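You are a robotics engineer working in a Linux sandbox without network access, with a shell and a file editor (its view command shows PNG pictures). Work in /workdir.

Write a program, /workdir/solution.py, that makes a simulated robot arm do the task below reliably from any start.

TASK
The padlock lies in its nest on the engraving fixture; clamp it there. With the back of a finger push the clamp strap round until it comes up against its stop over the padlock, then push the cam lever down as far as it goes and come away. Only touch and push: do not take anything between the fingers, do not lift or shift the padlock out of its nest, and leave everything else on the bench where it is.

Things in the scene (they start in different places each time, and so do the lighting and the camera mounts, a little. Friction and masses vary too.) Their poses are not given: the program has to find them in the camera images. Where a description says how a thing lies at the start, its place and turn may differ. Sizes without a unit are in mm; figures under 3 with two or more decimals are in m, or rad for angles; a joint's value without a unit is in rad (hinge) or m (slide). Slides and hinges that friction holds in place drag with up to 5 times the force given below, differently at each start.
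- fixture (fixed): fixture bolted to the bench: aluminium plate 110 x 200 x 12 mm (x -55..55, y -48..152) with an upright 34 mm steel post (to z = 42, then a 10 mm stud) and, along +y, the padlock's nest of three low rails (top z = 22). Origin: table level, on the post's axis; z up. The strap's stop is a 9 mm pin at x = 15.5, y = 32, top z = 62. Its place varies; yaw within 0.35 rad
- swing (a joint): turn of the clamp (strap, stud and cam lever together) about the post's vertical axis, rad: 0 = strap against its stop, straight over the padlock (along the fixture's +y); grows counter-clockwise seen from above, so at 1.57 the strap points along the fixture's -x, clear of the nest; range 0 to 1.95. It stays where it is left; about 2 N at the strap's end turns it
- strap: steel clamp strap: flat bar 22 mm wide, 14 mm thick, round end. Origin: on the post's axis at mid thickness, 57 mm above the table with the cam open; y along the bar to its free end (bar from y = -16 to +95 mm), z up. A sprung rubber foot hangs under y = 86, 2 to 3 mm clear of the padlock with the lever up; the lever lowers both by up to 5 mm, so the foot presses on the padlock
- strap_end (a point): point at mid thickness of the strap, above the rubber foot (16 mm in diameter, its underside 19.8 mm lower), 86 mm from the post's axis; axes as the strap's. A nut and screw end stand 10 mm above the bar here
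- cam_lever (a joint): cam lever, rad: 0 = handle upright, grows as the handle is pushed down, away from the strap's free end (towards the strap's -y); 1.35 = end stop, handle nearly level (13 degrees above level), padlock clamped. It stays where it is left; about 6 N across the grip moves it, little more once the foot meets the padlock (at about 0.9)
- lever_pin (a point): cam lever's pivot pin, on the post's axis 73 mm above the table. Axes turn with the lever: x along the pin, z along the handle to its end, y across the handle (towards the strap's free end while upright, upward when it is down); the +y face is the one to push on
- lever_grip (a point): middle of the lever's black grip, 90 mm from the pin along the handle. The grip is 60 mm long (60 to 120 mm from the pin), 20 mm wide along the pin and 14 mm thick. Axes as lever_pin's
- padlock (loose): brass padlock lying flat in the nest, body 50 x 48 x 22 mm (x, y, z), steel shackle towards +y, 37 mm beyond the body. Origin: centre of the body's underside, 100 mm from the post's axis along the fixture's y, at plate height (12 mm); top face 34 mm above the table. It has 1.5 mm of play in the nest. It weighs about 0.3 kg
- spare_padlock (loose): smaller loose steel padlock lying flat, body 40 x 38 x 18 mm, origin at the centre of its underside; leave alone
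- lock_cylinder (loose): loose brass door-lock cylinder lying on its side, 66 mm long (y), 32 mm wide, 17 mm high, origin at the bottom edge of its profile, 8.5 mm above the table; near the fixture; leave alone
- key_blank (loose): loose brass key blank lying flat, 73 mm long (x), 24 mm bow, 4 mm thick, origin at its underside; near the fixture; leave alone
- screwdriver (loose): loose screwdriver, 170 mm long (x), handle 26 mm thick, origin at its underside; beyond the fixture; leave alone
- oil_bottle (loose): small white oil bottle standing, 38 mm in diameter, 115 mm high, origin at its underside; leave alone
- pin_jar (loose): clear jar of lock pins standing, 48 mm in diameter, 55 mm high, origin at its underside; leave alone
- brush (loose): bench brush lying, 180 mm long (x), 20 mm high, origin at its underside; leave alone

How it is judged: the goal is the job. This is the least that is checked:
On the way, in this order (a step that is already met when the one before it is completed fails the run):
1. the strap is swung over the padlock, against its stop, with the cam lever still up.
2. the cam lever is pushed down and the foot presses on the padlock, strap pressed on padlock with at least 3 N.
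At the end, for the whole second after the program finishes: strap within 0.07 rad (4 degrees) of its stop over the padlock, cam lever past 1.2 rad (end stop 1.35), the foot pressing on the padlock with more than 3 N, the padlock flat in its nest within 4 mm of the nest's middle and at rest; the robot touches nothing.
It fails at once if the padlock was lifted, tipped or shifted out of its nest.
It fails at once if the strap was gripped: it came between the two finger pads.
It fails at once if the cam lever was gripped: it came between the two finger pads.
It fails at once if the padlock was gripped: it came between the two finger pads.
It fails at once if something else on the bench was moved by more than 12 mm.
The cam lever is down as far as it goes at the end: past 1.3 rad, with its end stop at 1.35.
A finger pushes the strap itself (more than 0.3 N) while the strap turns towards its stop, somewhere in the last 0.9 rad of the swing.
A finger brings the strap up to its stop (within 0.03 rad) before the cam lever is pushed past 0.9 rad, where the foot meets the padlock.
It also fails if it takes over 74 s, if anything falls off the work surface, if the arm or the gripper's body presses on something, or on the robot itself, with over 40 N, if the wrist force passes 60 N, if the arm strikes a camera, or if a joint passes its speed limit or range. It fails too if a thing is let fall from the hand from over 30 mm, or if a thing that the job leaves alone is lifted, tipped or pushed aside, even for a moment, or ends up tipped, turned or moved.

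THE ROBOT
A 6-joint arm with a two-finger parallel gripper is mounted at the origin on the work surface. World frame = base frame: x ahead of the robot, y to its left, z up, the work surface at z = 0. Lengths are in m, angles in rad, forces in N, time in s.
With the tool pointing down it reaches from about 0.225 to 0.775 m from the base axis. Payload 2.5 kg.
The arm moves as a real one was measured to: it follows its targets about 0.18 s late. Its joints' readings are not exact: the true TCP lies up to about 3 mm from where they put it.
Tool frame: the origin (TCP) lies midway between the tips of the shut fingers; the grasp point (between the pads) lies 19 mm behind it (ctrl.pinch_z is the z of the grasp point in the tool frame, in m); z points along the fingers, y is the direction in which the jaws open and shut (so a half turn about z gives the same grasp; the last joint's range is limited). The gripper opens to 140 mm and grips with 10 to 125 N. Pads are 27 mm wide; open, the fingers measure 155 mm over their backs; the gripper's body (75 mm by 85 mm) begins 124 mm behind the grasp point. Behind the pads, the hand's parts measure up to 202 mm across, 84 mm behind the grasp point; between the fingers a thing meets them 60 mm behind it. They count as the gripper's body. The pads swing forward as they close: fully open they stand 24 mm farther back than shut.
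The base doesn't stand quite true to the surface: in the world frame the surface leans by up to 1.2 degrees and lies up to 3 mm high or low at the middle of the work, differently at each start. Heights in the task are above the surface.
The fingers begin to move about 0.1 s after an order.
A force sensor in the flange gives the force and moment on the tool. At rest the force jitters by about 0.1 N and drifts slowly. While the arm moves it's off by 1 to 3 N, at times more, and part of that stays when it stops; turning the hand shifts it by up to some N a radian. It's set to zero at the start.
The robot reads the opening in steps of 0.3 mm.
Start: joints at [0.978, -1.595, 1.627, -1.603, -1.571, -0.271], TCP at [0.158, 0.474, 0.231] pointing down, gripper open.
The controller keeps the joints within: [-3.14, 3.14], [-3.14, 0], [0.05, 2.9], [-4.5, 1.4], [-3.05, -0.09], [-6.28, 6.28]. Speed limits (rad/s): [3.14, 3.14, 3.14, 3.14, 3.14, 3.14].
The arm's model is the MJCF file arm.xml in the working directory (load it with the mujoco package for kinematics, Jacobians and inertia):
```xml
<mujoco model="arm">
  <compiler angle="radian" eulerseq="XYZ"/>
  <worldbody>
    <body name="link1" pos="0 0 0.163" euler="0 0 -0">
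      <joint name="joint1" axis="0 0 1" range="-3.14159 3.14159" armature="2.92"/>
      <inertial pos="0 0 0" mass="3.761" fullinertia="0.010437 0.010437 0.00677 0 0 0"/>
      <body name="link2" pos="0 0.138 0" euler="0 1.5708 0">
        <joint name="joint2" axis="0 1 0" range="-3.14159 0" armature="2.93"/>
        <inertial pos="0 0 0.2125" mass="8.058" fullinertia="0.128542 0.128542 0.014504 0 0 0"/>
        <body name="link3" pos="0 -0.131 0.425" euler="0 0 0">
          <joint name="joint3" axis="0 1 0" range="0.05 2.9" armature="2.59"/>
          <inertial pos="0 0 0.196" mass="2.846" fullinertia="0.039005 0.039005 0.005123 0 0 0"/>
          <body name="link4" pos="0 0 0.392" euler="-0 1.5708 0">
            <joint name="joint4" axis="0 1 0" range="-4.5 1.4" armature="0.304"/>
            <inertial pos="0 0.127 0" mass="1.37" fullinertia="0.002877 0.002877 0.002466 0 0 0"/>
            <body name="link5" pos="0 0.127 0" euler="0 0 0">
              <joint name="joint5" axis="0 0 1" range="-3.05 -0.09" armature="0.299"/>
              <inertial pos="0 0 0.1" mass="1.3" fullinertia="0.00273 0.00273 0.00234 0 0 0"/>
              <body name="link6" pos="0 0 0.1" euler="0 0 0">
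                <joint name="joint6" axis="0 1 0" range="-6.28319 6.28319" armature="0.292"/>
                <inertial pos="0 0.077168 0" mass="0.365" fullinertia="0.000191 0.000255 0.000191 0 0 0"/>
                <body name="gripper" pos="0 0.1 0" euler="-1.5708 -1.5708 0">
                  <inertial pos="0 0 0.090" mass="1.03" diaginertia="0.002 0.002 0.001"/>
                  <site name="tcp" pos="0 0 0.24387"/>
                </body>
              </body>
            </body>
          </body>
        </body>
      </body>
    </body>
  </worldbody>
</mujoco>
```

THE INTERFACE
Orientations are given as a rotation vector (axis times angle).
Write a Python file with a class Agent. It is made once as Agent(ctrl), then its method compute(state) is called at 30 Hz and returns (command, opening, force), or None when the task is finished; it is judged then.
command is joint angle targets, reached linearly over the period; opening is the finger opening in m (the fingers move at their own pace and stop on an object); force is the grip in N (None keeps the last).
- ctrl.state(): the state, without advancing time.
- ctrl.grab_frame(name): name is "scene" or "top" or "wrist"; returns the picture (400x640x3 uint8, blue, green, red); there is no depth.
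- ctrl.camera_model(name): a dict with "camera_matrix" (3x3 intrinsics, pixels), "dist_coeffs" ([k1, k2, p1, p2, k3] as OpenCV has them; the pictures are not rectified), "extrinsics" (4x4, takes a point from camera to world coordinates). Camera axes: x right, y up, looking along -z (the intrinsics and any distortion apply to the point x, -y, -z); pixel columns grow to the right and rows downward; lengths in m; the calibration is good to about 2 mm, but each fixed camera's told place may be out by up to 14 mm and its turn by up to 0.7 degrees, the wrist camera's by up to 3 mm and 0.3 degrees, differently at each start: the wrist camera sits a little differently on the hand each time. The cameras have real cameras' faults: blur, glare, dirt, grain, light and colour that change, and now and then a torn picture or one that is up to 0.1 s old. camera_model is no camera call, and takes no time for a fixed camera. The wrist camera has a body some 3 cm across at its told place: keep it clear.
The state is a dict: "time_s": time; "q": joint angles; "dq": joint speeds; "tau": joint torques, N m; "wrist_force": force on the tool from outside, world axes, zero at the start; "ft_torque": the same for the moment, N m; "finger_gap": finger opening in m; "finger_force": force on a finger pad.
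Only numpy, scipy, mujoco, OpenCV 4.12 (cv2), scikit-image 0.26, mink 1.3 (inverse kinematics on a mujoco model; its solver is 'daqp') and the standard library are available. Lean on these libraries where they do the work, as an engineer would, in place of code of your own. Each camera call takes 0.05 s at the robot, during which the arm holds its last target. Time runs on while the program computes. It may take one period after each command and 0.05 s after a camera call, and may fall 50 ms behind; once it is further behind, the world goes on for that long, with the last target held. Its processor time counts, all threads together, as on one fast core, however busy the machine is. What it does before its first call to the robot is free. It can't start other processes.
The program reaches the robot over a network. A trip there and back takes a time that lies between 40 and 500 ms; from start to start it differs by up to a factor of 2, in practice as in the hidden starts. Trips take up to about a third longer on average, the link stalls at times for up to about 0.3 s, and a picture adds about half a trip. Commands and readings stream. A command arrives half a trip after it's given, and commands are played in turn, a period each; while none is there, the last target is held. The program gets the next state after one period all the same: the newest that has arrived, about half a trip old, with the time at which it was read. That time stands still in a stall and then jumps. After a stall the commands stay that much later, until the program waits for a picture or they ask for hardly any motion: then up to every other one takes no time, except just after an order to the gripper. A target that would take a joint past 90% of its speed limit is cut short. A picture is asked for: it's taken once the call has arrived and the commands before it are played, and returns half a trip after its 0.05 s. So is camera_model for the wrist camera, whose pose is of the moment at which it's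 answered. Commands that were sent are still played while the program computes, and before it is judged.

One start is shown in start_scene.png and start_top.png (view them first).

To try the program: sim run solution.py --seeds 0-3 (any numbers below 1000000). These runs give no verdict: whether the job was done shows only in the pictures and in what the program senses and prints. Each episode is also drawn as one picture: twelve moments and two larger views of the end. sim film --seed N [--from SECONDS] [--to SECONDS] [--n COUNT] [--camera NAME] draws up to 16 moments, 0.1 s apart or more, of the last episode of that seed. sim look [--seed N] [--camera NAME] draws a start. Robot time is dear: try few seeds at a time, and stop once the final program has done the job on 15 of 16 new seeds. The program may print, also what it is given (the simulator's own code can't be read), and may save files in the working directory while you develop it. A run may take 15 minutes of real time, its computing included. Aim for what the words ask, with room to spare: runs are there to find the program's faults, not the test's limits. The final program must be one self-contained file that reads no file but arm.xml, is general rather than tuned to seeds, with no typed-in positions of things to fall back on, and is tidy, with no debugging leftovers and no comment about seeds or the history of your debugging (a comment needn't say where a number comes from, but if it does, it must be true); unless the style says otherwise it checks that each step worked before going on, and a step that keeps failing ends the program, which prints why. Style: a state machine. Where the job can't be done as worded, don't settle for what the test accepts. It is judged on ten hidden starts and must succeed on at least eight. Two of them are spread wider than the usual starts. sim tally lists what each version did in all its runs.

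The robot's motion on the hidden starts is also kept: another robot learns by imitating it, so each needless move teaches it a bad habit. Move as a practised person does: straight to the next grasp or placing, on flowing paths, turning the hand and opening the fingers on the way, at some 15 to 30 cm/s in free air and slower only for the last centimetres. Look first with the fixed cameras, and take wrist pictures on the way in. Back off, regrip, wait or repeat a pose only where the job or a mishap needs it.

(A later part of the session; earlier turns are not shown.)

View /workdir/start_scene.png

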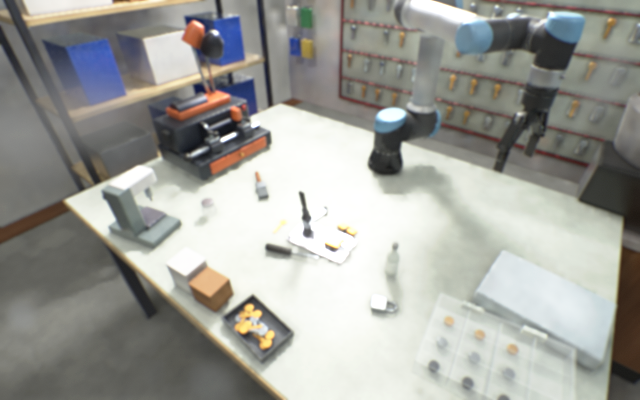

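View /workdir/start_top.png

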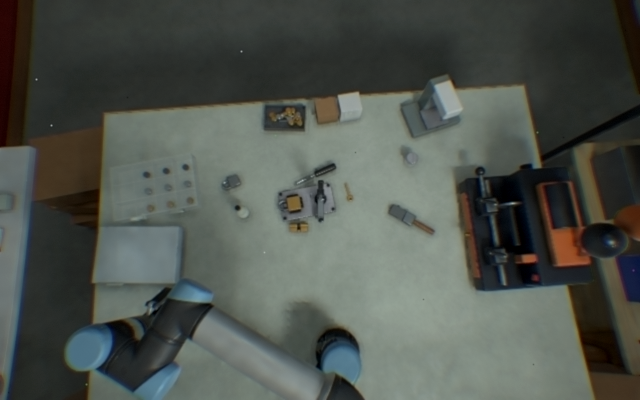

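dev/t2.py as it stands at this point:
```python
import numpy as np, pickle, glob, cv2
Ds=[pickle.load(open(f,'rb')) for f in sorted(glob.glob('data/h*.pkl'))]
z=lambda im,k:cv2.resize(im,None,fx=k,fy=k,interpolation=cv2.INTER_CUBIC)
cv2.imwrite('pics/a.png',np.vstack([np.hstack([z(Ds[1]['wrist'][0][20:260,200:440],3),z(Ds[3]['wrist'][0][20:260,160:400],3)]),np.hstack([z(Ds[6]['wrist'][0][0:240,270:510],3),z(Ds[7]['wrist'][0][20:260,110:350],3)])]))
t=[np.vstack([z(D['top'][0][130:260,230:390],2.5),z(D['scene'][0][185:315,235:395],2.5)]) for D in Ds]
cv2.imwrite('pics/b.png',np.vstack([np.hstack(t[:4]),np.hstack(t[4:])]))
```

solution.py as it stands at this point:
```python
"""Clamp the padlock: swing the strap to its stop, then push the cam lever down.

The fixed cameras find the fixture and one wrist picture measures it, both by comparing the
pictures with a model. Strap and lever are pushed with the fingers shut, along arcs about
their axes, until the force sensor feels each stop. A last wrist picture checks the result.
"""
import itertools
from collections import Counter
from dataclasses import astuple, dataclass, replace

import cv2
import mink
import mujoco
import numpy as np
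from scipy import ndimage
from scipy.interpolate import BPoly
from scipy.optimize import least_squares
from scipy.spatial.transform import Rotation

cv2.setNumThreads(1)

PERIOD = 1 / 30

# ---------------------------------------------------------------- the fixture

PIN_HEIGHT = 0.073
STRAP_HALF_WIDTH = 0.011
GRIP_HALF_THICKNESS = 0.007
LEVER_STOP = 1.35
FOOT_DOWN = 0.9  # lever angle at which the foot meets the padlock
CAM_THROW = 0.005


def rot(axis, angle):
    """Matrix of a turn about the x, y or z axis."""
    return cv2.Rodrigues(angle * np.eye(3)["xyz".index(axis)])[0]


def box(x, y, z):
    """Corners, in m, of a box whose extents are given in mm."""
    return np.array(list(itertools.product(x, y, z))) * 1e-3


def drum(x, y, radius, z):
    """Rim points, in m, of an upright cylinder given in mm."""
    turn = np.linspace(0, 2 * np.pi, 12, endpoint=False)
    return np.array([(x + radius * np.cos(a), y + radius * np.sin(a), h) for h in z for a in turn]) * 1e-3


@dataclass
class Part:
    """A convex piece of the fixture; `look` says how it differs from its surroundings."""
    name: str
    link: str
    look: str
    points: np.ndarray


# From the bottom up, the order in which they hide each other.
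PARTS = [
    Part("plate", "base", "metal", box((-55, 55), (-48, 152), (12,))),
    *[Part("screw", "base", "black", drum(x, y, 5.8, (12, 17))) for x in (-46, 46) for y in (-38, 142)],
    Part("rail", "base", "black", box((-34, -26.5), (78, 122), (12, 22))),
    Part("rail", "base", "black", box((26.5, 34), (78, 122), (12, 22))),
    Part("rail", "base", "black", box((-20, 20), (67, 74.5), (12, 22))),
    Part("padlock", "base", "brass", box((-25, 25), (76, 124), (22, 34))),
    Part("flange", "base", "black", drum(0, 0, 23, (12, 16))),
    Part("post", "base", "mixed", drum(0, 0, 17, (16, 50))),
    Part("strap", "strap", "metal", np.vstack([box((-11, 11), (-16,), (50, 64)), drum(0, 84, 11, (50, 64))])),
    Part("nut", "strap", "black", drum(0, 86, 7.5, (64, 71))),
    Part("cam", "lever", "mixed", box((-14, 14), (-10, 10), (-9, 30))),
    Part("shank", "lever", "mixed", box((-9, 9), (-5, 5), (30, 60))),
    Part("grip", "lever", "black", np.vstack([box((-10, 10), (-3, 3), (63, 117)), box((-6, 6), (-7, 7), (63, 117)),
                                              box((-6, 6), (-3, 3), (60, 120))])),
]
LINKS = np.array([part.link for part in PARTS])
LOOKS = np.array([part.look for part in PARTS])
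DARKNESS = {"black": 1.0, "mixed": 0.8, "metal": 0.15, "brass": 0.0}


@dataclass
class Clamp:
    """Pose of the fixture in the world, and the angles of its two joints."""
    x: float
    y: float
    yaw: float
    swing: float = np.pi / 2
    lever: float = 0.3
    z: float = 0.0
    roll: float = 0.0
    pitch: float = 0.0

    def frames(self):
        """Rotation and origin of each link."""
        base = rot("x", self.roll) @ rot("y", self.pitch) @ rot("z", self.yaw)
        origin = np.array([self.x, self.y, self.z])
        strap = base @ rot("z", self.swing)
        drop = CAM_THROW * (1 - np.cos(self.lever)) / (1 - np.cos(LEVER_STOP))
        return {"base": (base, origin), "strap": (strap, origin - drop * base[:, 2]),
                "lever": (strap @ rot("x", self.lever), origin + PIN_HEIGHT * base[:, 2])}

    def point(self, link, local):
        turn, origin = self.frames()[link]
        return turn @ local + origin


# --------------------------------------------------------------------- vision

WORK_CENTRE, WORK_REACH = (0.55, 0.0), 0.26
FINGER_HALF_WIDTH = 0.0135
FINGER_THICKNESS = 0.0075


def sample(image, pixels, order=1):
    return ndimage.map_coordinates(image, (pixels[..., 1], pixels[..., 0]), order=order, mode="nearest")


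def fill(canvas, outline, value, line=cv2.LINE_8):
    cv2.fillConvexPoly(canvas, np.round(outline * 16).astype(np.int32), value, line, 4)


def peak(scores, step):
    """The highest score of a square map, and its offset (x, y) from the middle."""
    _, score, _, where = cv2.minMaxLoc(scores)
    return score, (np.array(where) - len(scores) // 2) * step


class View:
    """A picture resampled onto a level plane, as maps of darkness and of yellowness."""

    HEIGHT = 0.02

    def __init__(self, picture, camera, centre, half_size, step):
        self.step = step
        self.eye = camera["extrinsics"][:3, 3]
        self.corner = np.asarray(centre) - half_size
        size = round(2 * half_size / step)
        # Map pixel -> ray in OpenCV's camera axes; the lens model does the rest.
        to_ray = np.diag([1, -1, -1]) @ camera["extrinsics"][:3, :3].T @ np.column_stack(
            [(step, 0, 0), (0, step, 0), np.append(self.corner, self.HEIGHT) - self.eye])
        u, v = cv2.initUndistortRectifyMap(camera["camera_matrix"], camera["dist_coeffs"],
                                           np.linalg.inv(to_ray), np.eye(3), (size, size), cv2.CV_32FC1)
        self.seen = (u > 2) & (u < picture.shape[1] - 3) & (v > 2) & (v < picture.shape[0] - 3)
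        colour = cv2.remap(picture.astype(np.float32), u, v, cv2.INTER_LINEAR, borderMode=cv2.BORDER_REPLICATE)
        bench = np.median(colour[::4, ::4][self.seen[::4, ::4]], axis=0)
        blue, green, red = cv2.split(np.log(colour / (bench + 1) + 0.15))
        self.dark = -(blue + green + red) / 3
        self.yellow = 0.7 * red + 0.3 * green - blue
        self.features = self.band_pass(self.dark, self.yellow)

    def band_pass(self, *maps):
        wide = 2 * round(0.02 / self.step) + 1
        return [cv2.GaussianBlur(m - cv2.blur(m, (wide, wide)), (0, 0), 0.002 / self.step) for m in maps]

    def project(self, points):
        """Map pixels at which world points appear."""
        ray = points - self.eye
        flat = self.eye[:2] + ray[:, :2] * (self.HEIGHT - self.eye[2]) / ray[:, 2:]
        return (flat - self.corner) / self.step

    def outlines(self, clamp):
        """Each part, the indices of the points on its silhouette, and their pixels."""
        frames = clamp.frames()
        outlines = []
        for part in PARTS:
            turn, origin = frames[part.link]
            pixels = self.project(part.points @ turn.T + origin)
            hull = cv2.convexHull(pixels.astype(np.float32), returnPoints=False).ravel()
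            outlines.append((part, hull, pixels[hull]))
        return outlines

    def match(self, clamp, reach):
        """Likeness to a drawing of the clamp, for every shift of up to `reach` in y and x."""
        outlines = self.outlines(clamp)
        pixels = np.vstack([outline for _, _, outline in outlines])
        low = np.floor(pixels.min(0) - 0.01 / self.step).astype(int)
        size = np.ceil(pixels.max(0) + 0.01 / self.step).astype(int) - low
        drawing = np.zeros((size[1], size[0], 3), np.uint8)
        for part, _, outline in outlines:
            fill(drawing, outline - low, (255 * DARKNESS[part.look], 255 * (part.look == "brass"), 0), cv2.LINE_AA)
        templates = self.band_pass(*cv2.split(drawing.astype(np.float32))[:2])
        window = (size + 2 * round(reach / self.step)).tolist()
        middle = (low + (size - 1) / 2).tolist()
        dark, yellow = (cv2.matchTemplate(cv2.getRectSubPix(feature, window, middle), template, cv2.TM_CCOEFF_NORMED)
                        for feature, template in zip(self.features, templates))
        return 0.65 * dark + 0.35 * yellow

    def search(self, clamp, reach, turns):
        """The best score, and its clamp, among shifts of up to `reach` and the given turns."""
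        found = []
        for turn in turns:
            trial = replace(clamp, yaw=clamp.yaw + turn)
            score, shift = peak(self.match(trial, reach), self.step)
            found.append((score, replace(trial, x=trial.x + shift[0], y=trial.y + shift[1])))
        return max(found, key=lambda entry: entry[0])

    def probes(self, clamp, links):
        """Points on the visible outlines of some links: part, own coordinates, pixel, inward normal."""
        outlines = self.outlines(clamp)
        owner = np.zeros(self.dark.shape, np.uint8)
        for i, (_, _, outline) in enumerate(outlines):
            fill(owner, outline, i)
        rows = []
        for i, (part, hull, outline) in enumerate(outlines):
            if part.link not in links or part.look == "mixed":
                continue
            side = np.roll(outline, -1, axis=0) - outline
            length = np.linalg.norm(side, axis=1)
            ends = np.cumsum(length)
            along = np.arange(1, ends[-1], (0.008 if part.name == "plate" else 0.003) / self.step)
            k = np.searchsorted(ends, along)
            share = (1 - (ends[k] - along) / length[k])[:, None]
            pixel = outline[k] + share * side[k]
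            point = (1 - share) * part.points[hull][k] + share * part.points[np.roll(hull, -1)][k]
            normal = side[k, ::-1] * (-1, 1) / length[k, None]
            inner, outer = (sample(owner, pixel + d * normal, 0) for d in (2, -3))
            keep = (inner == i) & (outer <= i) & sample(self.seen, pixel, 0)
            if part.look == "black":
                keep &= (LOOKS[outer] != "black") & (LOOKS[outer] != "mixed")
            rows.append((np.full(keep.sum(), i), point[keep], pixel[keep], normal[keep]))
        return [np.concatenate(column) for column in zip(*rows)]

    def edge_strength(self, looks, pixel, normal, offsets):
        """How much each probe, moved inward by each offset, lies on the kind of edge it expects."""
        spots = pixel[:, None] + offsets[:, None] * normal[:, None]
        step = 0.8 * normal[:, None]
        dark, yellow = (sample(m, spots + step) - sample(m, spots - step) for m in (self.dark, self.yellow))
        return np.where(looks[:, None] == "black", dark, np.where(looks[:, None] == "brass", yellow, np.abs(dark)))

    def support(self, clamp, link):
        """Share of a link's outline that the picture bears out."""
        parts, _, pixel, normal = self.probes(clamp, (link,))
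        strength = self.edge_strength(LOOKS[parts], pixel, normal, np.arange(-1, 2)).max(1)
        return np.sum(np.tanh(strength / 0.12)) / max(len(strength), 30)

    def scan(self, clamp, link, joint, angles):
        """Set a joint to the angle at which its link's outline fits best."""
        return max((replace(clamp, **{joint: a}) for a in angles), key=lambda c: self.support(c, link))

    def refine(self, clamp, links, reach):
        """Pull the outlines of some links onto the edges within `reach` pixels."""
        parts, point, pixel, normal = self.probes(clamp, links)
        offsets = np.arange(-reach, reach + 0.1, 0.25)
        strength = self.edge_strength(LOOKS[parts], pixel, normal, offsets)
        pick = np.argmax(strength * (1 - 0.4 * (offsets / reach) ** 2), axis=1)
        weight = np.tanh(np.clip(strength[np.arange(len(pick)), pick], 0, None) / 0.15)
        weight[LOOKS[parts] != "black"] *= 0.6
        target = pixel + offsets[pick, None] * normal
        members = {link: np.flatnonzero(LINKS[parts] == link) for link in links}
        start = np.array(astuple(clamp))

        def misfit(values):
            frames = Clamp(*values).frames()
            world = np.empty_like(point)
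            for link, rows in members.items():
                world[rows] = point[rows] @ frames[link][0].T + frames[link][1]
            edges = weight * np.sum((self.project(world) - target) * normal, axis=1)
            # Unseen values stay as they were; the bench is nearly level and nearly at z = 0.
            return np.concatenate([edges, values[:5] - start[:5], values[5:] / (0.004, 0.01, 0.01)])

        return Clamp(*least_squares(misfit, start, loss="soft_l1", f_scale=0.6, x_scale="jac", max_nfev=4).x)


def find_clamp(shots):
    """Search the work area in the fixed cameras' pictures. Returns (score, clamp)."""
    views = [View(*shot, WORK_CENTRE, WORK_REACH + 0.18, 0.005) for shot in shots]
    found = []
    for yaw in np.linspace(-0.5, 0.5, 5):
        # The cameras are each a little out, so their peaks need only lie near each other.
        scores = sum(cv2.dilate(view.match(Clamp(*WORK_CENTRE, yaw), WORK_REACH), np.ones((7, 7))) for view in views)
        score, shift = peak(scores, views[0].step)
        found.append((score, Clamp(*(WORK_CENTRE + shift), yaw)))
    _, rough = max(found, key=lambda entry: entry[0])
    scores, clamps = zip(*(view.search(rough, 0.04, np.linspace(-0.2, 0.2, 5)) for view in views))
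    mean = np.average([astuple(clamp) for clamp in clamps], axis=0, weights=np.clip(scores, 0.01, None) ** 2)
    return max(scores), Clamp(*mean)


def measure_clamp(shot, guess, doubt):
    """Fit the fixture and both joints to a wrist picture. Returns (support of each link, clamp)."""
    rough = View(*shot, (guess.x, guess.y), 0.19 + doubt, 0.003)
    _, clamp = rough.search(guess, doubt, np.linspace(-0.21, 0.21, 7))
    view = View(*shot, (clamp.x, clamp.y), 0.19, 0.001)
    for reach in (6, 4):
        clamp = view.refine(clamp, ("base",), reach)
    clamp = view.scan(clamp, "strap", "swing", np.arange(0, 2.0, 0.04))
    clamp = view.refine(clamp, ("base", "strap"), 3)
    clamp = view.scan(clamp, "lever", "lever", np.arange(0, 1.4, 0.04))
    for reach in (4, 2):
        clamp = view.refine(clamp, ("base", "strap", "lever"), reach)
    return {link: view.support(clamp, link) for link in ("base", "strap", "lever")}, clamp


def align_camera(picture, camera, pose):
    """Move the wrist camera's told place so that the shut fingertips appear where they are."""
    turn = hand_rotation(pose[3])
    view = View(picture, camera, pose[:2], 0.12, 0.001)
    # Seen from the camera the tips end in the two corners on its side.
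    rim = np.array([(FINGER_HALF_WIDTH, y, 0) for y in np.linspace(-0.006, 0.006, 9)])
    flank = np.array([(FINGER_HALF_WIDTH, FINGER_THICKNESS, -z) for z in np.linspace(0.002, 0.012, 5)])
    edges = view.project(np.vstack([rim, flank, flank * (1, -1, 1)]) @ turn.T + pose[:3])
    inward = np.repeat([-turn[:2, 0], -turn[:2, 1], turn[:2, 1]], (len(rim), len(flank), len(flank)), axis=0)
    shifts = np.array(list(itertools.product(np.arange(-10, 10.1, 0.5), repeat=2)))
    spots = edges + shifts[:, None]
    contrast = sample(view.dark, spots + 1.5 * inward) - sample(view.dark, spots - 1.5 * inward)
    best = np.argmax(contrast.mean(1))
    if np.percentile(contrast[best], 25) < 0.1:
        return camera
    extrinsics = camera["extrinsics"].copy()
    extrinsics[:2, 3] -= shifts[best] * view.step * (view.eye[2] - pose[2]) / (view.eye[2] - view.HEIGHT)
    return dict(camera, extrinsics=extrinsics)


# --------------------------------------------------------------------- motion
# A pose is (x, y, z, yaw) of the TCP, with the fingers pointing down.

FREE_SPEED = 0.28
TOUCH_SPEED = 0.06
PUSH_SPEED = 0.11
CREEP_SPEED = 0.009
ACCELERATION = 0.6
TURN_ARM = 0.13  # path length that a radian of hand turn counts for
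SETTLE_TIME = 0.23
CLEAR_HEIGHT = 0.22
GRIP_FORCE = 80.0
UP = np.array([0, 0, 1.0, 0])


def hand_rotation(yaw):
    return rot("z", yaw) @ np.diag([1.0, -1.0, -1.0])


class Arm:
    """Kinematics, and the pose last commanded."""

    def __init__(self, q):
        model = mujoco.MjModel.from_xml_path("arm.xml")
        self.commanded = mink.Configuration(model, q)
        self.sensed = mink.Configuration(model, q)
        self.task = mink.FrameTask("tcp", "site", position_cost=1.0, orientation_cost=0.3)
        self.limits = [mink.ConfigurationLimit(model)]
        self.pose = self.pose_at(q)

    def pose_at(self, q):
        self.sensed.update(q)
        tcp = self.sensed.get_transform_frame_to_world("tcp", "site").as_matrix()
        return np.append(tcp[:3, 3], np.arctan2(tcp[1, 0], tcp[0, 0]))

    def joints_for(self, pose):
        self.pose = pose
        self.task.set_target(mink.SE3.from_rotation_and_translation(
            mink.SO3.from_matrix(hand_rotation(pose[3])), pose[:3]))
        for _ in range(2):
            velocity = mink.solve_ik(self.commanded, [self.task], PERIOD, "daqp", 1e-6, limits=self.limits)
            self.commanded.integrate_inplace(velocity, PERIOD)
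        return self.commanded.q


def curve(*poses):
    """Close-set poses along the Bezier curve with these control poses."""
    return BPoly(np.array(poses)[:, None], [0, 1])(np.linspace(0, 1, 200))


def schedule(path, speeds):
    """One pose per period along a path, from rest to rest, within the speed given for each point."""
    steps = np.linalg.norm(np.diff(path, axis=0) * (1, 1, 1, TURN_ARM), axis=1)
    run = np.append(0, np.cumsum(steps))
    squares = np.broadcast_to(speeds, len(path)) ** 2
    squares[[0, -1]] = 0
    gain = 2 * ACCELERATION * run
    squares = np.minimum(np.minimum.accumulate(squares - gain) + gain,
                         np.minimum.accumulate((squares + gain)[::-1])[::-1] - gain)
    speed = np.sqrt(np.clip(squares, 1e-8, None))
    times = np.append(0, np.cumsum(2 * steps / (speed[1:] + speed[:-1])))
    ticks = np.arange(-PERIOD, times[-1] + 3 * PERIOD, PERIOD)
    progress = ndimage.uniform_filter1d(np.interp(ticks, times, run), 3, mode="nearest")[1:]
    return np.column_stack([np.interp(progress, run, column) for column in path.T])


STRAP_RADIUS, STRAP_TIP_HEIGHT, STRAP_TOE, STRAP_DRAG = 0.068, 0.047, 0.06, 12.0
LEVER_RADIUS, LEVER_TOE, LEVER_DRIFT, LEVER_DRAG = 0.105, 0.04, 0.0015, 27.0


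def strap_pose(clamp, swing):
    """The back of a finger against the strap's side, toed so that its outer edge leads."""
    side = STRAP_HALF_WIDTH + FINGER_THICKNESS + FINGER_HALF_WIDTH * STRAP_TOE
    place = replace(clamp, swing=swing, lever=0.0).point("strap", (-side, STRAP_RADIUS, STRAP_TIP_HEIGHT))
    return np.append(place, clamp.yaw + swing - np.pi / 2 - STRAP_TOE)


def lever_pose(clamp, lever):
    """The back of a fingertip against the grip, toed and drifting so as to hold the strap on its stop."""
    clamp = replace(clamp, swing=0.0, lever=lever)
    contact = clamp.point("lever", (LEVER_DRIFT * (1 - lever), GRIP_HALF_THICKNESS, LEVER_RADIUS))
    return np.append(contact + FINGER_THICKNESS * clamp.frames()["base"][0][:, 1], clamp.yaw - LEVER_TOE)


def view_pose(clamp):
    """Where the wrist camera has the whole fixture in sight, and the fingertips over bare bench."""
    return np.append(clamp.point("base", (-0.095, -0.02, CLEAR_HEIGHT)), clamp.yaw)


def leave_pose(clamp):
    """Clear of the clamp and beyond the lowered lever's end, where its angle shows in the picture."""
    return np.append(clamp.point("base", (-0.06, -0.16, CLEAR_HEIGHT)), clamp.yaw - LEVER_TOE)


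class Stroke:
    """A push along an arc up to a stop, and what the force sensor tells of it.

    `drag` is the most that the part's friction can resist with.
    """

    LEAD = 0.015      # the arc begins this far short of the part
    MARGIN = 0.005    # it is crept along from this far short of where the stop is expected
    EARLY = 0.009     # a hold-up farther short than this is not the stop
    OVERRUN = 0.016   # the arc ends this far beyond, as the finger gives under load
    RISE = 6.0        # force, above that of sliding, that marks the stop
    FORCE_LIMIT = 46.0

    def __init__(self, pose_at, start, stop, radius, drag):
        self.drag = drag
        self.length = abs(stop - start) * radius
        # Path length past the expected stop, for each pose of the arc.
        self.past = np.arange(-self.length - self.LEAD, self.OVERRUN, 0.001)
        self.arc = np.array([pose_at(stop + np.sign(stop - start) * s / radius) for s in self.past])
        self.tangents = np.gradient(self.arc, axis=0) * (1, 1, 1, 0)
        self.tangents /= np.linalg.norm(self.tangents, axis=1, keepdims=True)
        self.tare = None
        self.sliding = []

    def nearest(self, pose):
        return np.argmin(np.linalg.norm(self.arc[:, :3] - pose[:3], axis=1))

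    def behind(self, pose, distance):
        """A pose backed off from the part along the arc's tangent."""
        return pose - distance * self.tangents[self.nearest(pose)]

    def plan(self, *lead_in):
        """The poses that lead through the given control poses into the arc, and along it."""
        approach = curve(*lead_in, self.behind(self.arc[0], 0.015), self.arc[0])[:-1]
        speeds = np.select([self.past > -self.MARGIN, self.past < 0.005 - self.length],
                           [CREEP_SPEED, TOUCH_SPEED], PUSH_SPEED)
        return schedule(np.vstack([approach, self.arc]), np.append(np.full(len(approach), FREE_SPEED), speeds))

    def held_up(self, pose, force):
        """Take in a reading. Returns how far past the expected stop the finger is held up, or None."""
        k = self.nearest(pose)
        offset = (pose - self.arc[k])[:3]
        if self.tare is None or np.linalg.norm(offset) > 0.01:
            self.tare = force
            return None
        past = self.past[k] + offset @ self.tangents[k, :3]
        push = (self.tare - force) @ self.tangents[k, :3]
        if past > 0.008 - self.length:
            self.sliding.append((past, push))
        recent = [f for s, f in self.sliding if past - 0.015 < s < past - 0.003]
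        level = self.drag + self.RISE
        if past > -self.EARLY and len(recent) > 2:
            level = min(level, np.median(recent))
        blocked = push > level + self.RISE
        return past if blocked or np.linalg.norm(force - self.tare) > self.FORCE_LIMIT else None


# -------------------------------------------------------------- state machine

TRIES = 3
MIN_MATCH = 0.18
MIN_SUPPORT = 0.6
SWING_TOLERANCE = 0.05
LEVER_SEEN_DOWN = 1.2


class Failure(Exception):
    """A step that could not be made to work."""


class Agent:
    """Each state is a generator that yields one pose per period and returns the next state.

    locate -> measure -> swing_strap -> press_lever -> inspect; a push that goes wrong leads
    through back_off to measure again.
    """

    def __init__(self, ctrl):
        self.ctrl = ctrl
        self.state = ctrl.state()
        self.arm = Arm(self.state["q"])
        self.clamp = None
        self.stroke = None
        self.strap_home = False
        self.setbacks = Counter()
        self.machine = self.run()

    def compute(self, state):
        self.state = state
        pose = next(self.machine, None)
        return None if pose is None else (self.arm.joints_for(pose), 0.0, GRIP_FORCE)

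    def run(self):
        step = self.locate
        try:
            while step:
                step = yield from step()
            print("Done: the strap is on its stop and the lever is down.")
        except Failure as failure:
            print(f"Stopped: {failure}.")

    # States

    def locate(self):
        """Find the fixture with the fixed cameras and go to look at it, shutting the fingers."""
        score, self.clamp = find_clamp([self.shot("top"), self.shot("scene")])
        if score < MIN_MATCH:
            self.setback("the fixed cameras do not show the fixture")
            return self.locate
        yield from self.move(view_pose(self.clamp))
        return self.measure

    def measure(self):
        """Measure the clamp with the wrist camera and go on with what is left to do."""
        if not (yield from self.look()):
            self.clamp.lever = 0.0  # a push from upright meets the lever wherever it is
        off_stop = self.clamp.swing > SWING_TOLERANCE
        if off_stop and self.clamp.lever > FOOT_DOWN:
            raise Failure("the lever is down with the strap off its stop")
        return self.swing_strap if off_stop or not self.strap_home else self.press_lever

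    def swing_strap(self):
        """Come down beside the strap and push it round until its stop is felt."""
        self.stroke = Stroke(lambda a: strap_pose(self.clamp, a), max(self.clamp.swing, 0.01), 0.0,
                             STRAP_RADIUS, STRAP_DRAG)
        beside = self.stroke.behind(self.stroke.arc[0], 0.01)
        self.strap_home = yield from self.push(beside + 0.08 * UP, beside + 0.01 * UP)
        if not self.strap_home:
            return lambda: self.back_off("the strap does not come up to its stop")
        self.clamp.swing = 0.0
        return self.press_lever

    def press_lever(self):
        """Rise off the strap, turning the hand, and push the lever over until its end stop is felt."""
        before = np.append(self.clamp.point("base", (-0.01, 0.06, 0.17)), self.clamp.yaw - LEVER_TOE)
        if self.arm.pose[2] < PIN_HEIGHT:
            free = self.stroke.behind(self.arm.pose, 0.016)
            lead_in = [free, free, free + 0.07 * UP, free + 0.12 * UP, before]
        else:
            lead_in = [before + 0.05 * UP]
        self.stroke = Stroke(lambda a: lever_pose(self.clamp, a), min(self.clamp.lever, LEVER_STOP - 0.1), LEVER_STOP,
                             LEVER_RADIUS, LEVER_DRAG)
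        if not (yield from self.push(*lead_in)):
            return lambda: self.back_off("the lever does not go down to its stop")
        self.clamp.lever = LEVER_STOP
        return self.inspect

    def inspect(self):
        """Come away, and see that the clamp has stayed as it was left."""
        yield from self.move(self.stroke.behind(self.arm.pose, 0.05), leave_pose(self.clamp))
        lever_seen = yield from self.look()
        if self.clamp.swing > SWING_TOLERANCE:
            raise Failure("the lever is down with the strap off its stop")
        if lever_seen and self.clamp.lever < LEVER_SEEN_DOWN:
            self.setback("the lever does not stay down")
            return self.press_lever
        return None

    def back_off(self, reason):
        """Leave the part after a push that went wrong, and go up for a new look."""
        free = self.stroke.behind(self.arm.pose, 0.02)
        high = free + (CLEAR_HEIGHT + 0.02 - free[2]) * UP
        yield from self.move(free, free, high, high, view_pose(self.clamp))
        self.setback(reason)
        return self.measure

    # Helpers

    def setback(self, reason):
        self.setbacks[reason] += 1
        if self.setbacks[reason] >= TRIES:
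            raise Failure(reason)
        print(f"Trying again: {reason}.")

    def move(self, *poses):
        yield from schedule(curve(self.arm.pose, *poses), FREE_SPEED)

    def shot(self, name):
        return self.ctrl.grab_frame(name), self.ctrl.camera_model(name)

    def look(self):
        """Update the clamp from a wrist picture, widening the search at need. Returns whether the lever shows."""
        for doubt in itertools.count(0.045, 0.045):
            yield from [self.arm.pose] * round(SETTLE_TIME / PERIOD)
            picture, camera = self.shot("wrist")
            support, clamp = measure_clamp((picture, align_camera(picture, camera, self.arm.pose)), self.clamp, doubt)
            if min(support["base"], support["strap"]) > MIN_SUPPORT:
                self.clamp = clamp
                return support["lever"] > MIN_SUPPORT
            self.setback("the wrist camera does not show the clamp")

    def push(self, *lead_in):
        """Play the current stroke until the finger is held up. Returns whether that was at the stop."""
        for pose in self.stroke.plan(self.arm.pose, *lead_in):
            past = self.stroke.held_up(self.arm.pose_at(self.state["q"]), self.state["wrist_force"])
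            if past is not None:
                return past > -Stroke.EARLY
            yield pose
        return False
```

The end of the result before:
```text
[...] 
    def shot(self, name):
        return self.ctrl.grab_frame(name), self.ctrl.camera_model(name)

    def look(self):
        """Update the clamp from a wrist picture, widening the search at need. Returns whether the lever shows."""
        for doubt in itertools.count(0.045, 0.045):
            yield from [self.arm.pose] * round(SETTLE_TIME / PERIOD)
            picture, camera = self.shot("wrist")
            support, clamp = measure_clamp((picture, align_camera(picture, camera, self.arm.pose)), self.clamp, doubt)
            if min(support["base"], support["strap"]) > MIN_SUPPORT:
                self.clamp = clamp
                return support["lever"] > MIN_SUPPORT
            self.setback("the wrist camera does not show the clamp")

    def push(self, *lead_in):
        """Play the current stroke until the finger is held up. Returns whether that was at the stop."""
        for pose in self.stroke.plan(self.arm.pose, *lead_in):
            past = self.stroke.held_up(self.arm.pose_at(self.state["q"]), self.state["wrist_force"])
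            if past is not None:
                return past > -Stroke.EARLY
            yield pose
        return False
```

```bash
cd /workdir; python - <<'E'
s=open('solution.py').read()
def rep(a,b):
    global s
    assert s.count(a)==1,a
    s=s.replace(a,b)
rep('''STRAP_RADIUS, STRAP_TIP_HEIGHT, STRAP_TOE, STRAP_DRAG = 0.068, 0.047, 0.06, 12.0
LEVER_RADIUS, LEVER_TOE, LEVER_DRIFT, LEVER_DRAG = 0.105, 0.04, 0.0015, 27.0
''','''STRAP_RADIUS, LEVER_RADIUS = 0.068, 0.105  # where the finger pushes, from the part's axis
STRAP_TOE, LEVER_TOE = 0.06, 0.04          # clockwise turn of the hand from square to the part
STRAP_DRAG, LEVER_DRAG = 12.0, 27.0        # the most that friction resists with, at the finger
STRAP_TIP_HEIGHT = 0.047                   # just below the bar, and well above the padlock
LEVER_DRIFT = 0.0015                       # sideways, per radian of the lever
''')
rep('''    """A push along an arc up to a stop, and what the force sensor tells of it.

    `drag` is the most that the part's friction can resist with.
    """
''','''    """A push along an arc up to a stop, and what the force sensor tells of it."""
''')
rep("min(self.clamp.lever, LEVER_STOP - 0.1)","min(self.clamp.lever, FOOT_DOWN)")
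rep("MIN_SUPPORT = 0.6","MIN_SUPPORT = 0.55")
rep("            print(\"Done: the strap is on its stop and the lever is down.\")\n","")
rep('''            return self.press_lever
        return None
''','''            return self.press_lever
        lever = f"at {self.clamp.lever:.2f} rad" if lever_seen else "not seen"
        print(f"Done: both stops felt; in the picture the strap is at {self.clamp.swing:.3f} rad, the lever {lever}.")
        return None
''')
rep("max(self.clamp.swing, 0.01), 0.0,","max(self.clamp.swing, SWING_TOLERANCE), 0.0,")
open('solution.py','w').write(s)
E
awk 'length>120' solution.py; sim run solution.py --seeds 100-107
```

```text
seed 100: ran (16.98 s, 0.36 s of it while the program computed)
  peaks (forces smoothed over 0.04 s; joint_speed as a share of its limit): {'wrist_N': 14.72, 'joint_speed': 0.66}
  printed:
    Done: both stops felt; in the picture the strap is at 0.002 rad, the lever at 1.34 rad.
seed 101: ran (16.93 s, 0.35 s of it while the program computed)
  peaks (forces smoothed over 0.04 s; joint_speed as a share of its limit): {'wrist_N': 16.25, 'joint_speed': 0.66}
  printed:
    Done: both stops felt; in the picture the strap is at 0.004 rad, the lever at 1.34 rad.
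seed 102: ran (16.82 s, 0.46 s of it while the program computed)
  peaks (forces smoothed over 0.04 s; joint_speed as a share of its limit): {'wrist_N': 19.04, 'joint_speed': 0.67}
  printed:
    Done: both stops felt; in the picture the strap is at 0.005 rad, the lever at 1.35 rad.
seed 103: ran (17.19 s, 0.41 s of it while the program computed)
  peaks (forces smoothed over 0.04 s; joint_speed as a share of its limit): {'wrist_N': 14.51, 'joint_speed': 0.65}
  printed:
    Done: both stops felt; in the picture the strap is at 0.002 rad, the lever at 1.34 rad.
seed 104: ran (17.05 s, 0.39 s of it while the program computed)
  peaks (forces smoothed over 0.04 s; joint_speed as a share of its limit): {'wrist_N': 19.25, 'joint_speed': 0.67}
  printed:
    Done: both stops felt; in the picture the strap is at 0.006 rad, the lever at 1.36 rad.
seed 105: ran (17.22 s, 0.33 s of it while the program computed)
  peaks (forces smoothed over 0.04 s; joint_speed as a share of its limit): {'wrist_N': 20.99, 'joint_speed': 0.65}
  printed:
    Done: both stops felt; in the picture the strap is at 0.005 rad, the lever at 1.34 rad.
seed 106: ran (17.88 s, 0.41 s of it while the program computed)
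  peaks (forces smoothed over 0.04 s; joint_speed as a share of its limit): {'wrist_N': 17.35, 'joint_speed': 0.66}
  printed:
    Done: both stops felt; in the picture the strap is at 0.002 rad, the lever at 1.35 rad.
seed 107: ran (17.18 s, 0.32 s of it while the program computed)
  peaks (forces smoothed over 0.04 s; joint_speed as a share of its limit): {'wrist_N': 16.1, 'joint_speed': 0.65}
  printed:
    Done: both stops felt; in the picture the strap is at 0.003 rad, the lever at 1.34 rad.
seed 100 drawn, picture: /workdir/pics/film_27_100.png
seed 101 drawn, picture: /workdir/pics/film_27_101.png
seed 102 drawn, picture: /workdir/pics/film_27_102.png
seed 103 drawn, picture: /workdir/pics/film_27_103.png
seed 104 drawn, picture: /workdir/pics/film_27_104.png
seed 105 drawn, picture: /workdir/pics/film_27_105.png
seed 106 drawn, picture: /workdir/pics/film_27_106.png
seed 107 drawn, picture: /workdir/pics/film_27_107.png
8 run
```

```bash
cd /workdir; sim run solution.py --seeds 108-115 | grep -v drawn; python - <<'E'
import cv2,glob,numpy as np
ims=[]
for s in range(100,116):
    im=cv2.imread(sorted(glob.glob(f'pics/film_*_{s}.png'))[-1])[675:1000,0:480].copy(); cv2.putText(im,str(s),(420,20),0,.6,(0,255,255),2); ims.append(im)
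cv2.imwrite('pics/a.png',np.vstack([np.hstack(ims[i:i+4]) for i in range(0,16,4)]))
E
sim tally
```

View /workdir/pics/a.png

View /workdir/pics/film_27_105.png

```text
seed 108: ran (16.82 s, 0.41 s of it while the program computed)
  peaks (forces smoothed over 0.04 s; joint_speed as a share of its limit): {'wrist_N': 16.41, 'joint_speed': 0.66}
  printed:
    Done: both stops felt; in the picture the strap is at 0.005 rad, the lever at 1.34 rad.
seed 109: ran (16.68 s, 0.34 s of it while the program computed)
  peaks (forces smoothed over 0.04 s; joint_speed as a share of its limit): {'wrist_N': 21.23, 'joint_speed': 0.67}
  printed:
    Done: both stops felt; in the picture the strap is at 0.004 rad, the lever at 1.34 rad.
seed 110: ran (16.26 s, 0.34 s of it while the program computed)
  peaks (forces smoothed over 0.04 s; joint_speed as a share of its limit): {'wrist_N': 15.79, 'joint_speed': 0.66}
  printed:
    Done: both stops felt; in the picture the strap is at 0.003 rad, the lever at 1.35 rad.
seed 111: ran (17.62 s, 0.36 s of it while the program computed)
  peaks (forces smoothed over 0.04 s; joint_speed as a share of its limit): {'wrist_N': 16.99, 'joint_speed': 0.65}
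  printed:
    Done: both stops felt; in the picture the strap is at 0.004 rad, the lever at 1.35 rad.
seed 112: ran (16.69 s, 0.39 s of it while the program computed)
  peaks (forces smoothed over 0.04 s; joint_speed as a share of its limit): {'wrist_N': 15.35, 'joint_speed': 0.66}
  printed:
    Done: both stops felt; in the picture the strap is at 0.003 rad, the lever at 1.34 rad.
seed 113: ran (17.13 s, 0.39 s of it while the program computed)
  peaks (forces smoothed over 0.04 s; joint_speed as a share of its limit): {'wrist_N': 15.94, 'joint_speed': 0.65}
  printed:
    Done: both stops felt; in the picture the strap is at 0.005 rad, the lever at 1.35 rad.
seed 114: ran (17.05 s, 0.34 s of it while the program computed)
  peaks (forces smoothed over 0.04 s; joint_speed as a share of its limit): {'wrist_N': 16.04, 'joint_speed': 0.65}
  printed:
    Done: both stops felt; in the picture the strap is at 0.005 rad, the lever at 1.33 rad.
seed 115: ran (16.6 s, 0.42 s of it while the program computed)
  peaks (forces smoothed over 0.04 s; joint_speed as a share of its limit): {'wrist_N': 16.52, 'joint_speed': 0.65}
  printed:
    Done: both stops felt; in the picture the strap is at 0.006 rad, the lever at 1.35 rad.
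8 run
version 1, dev/grab.py: 2 runs, on seeds 0-1; peak wrist force 0 N, highest fall 0 mm, largest shift of a thing to be left alone 0 mm
version 2, dev/grab2.py: 8 runs, on seeds 2-9; peak wrist force 2 N, highest fall 0 mm, largest shift of a thing to be left alone 0 mm
version 3, dev/run.py: 2 runs, on seeds 2-3; peak wrist force 13 N, highest fall 0 mm, largest shift of a thing to be left alone 0 mm
version 4, dev/run.py: 6 runs, on seeds 10-15; peak wrist force 21 N, highest fall 0 mm, largest shift of a thing to be left alone 0 mm
version 5, dev/fault.py: 1 runs, on seeds 16; peak wrist force 16 N, highest fall 0 mm, largest shift of a thing to be left alone 0 mm
version 6, solution.py as it stands: 16 runs, on seeds 100-115; peak wrist force 21 N, highest fall 0 mm, largest shift of a thing to be left alone 0 mm
```

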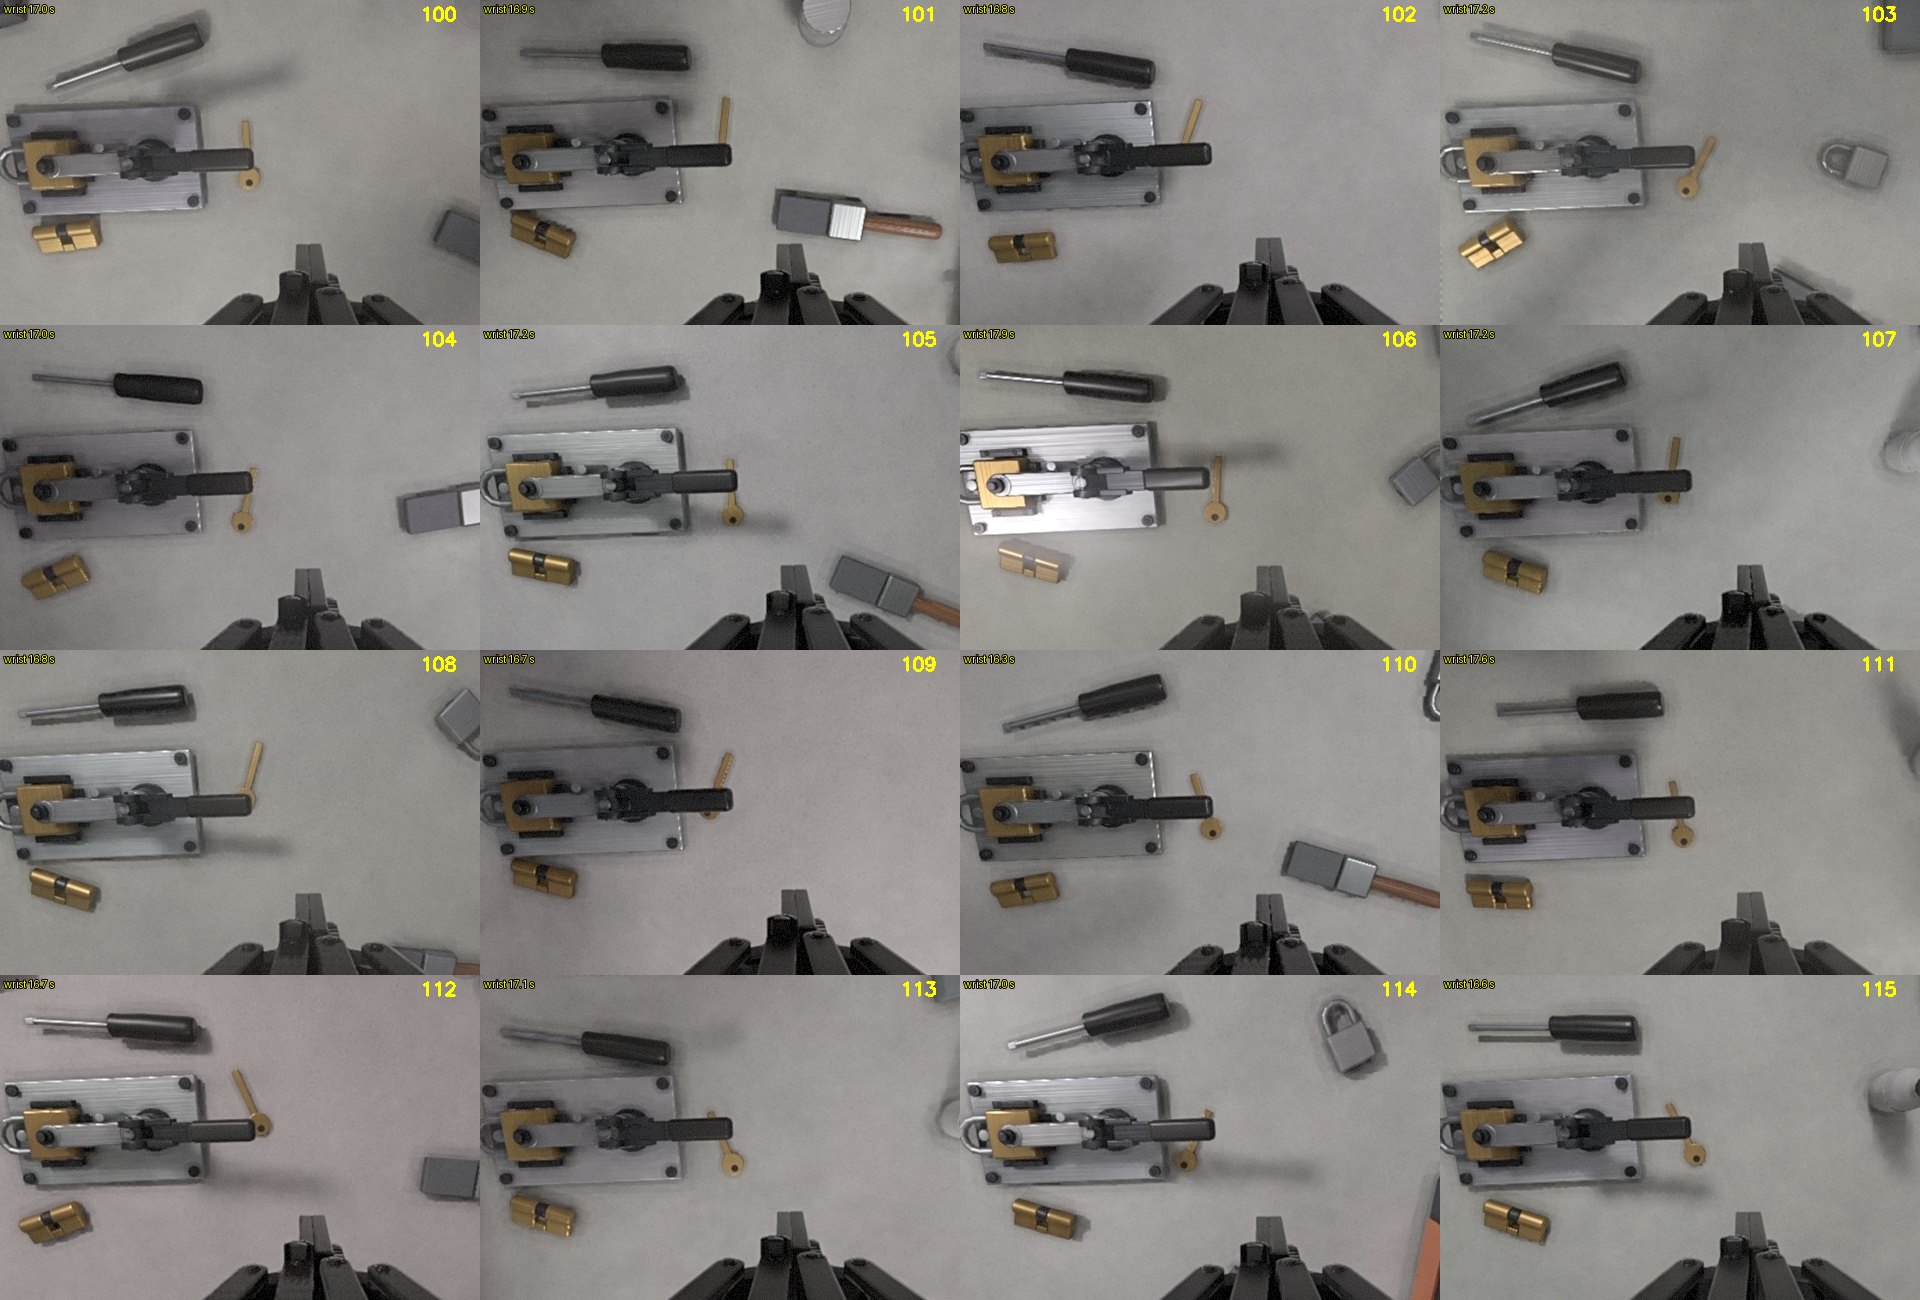

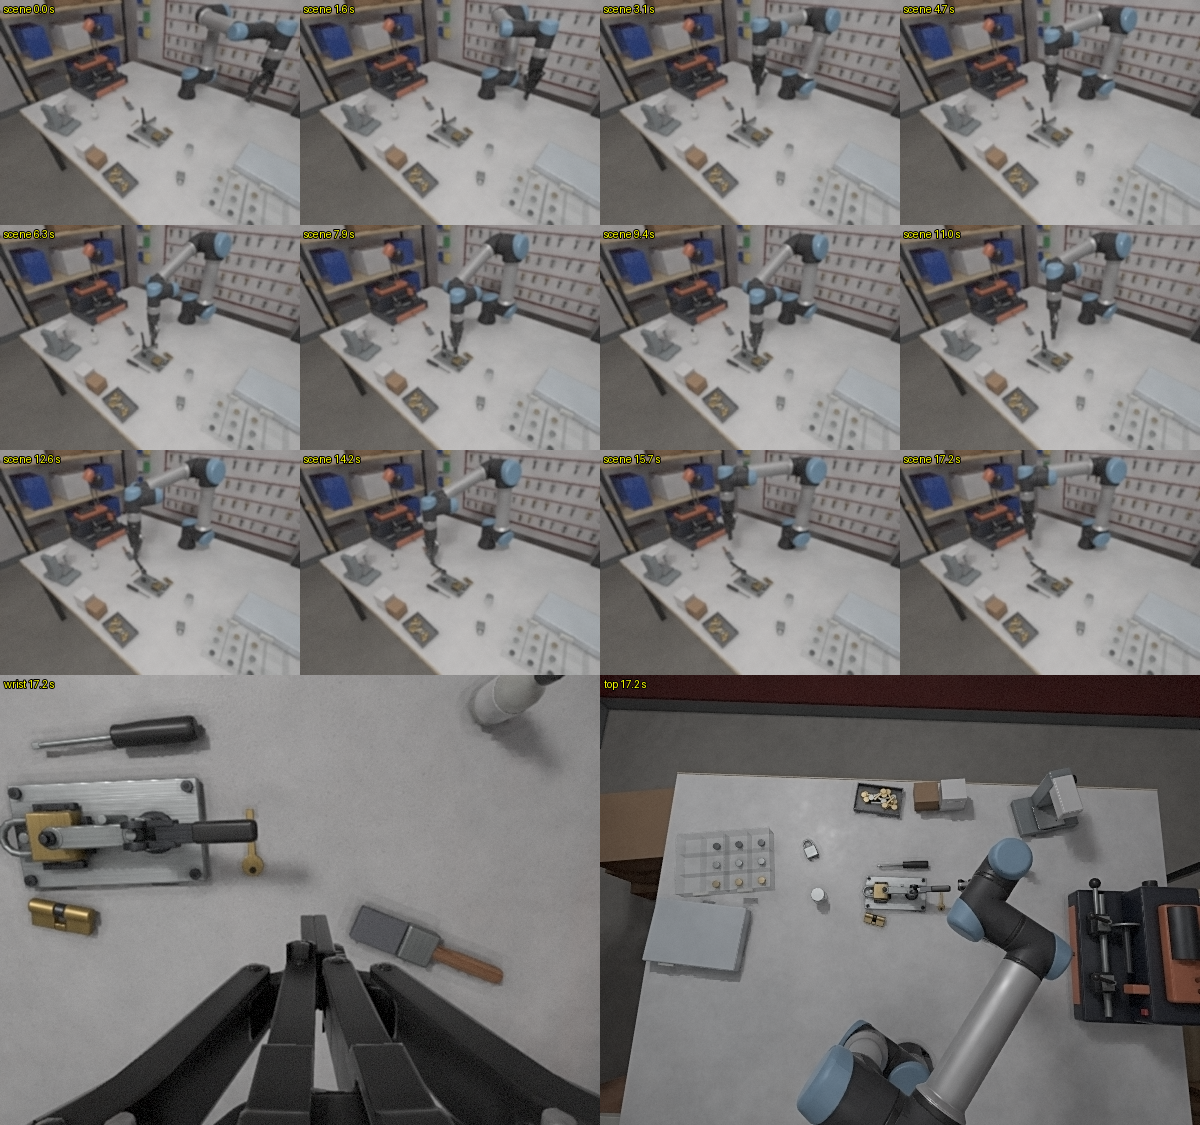

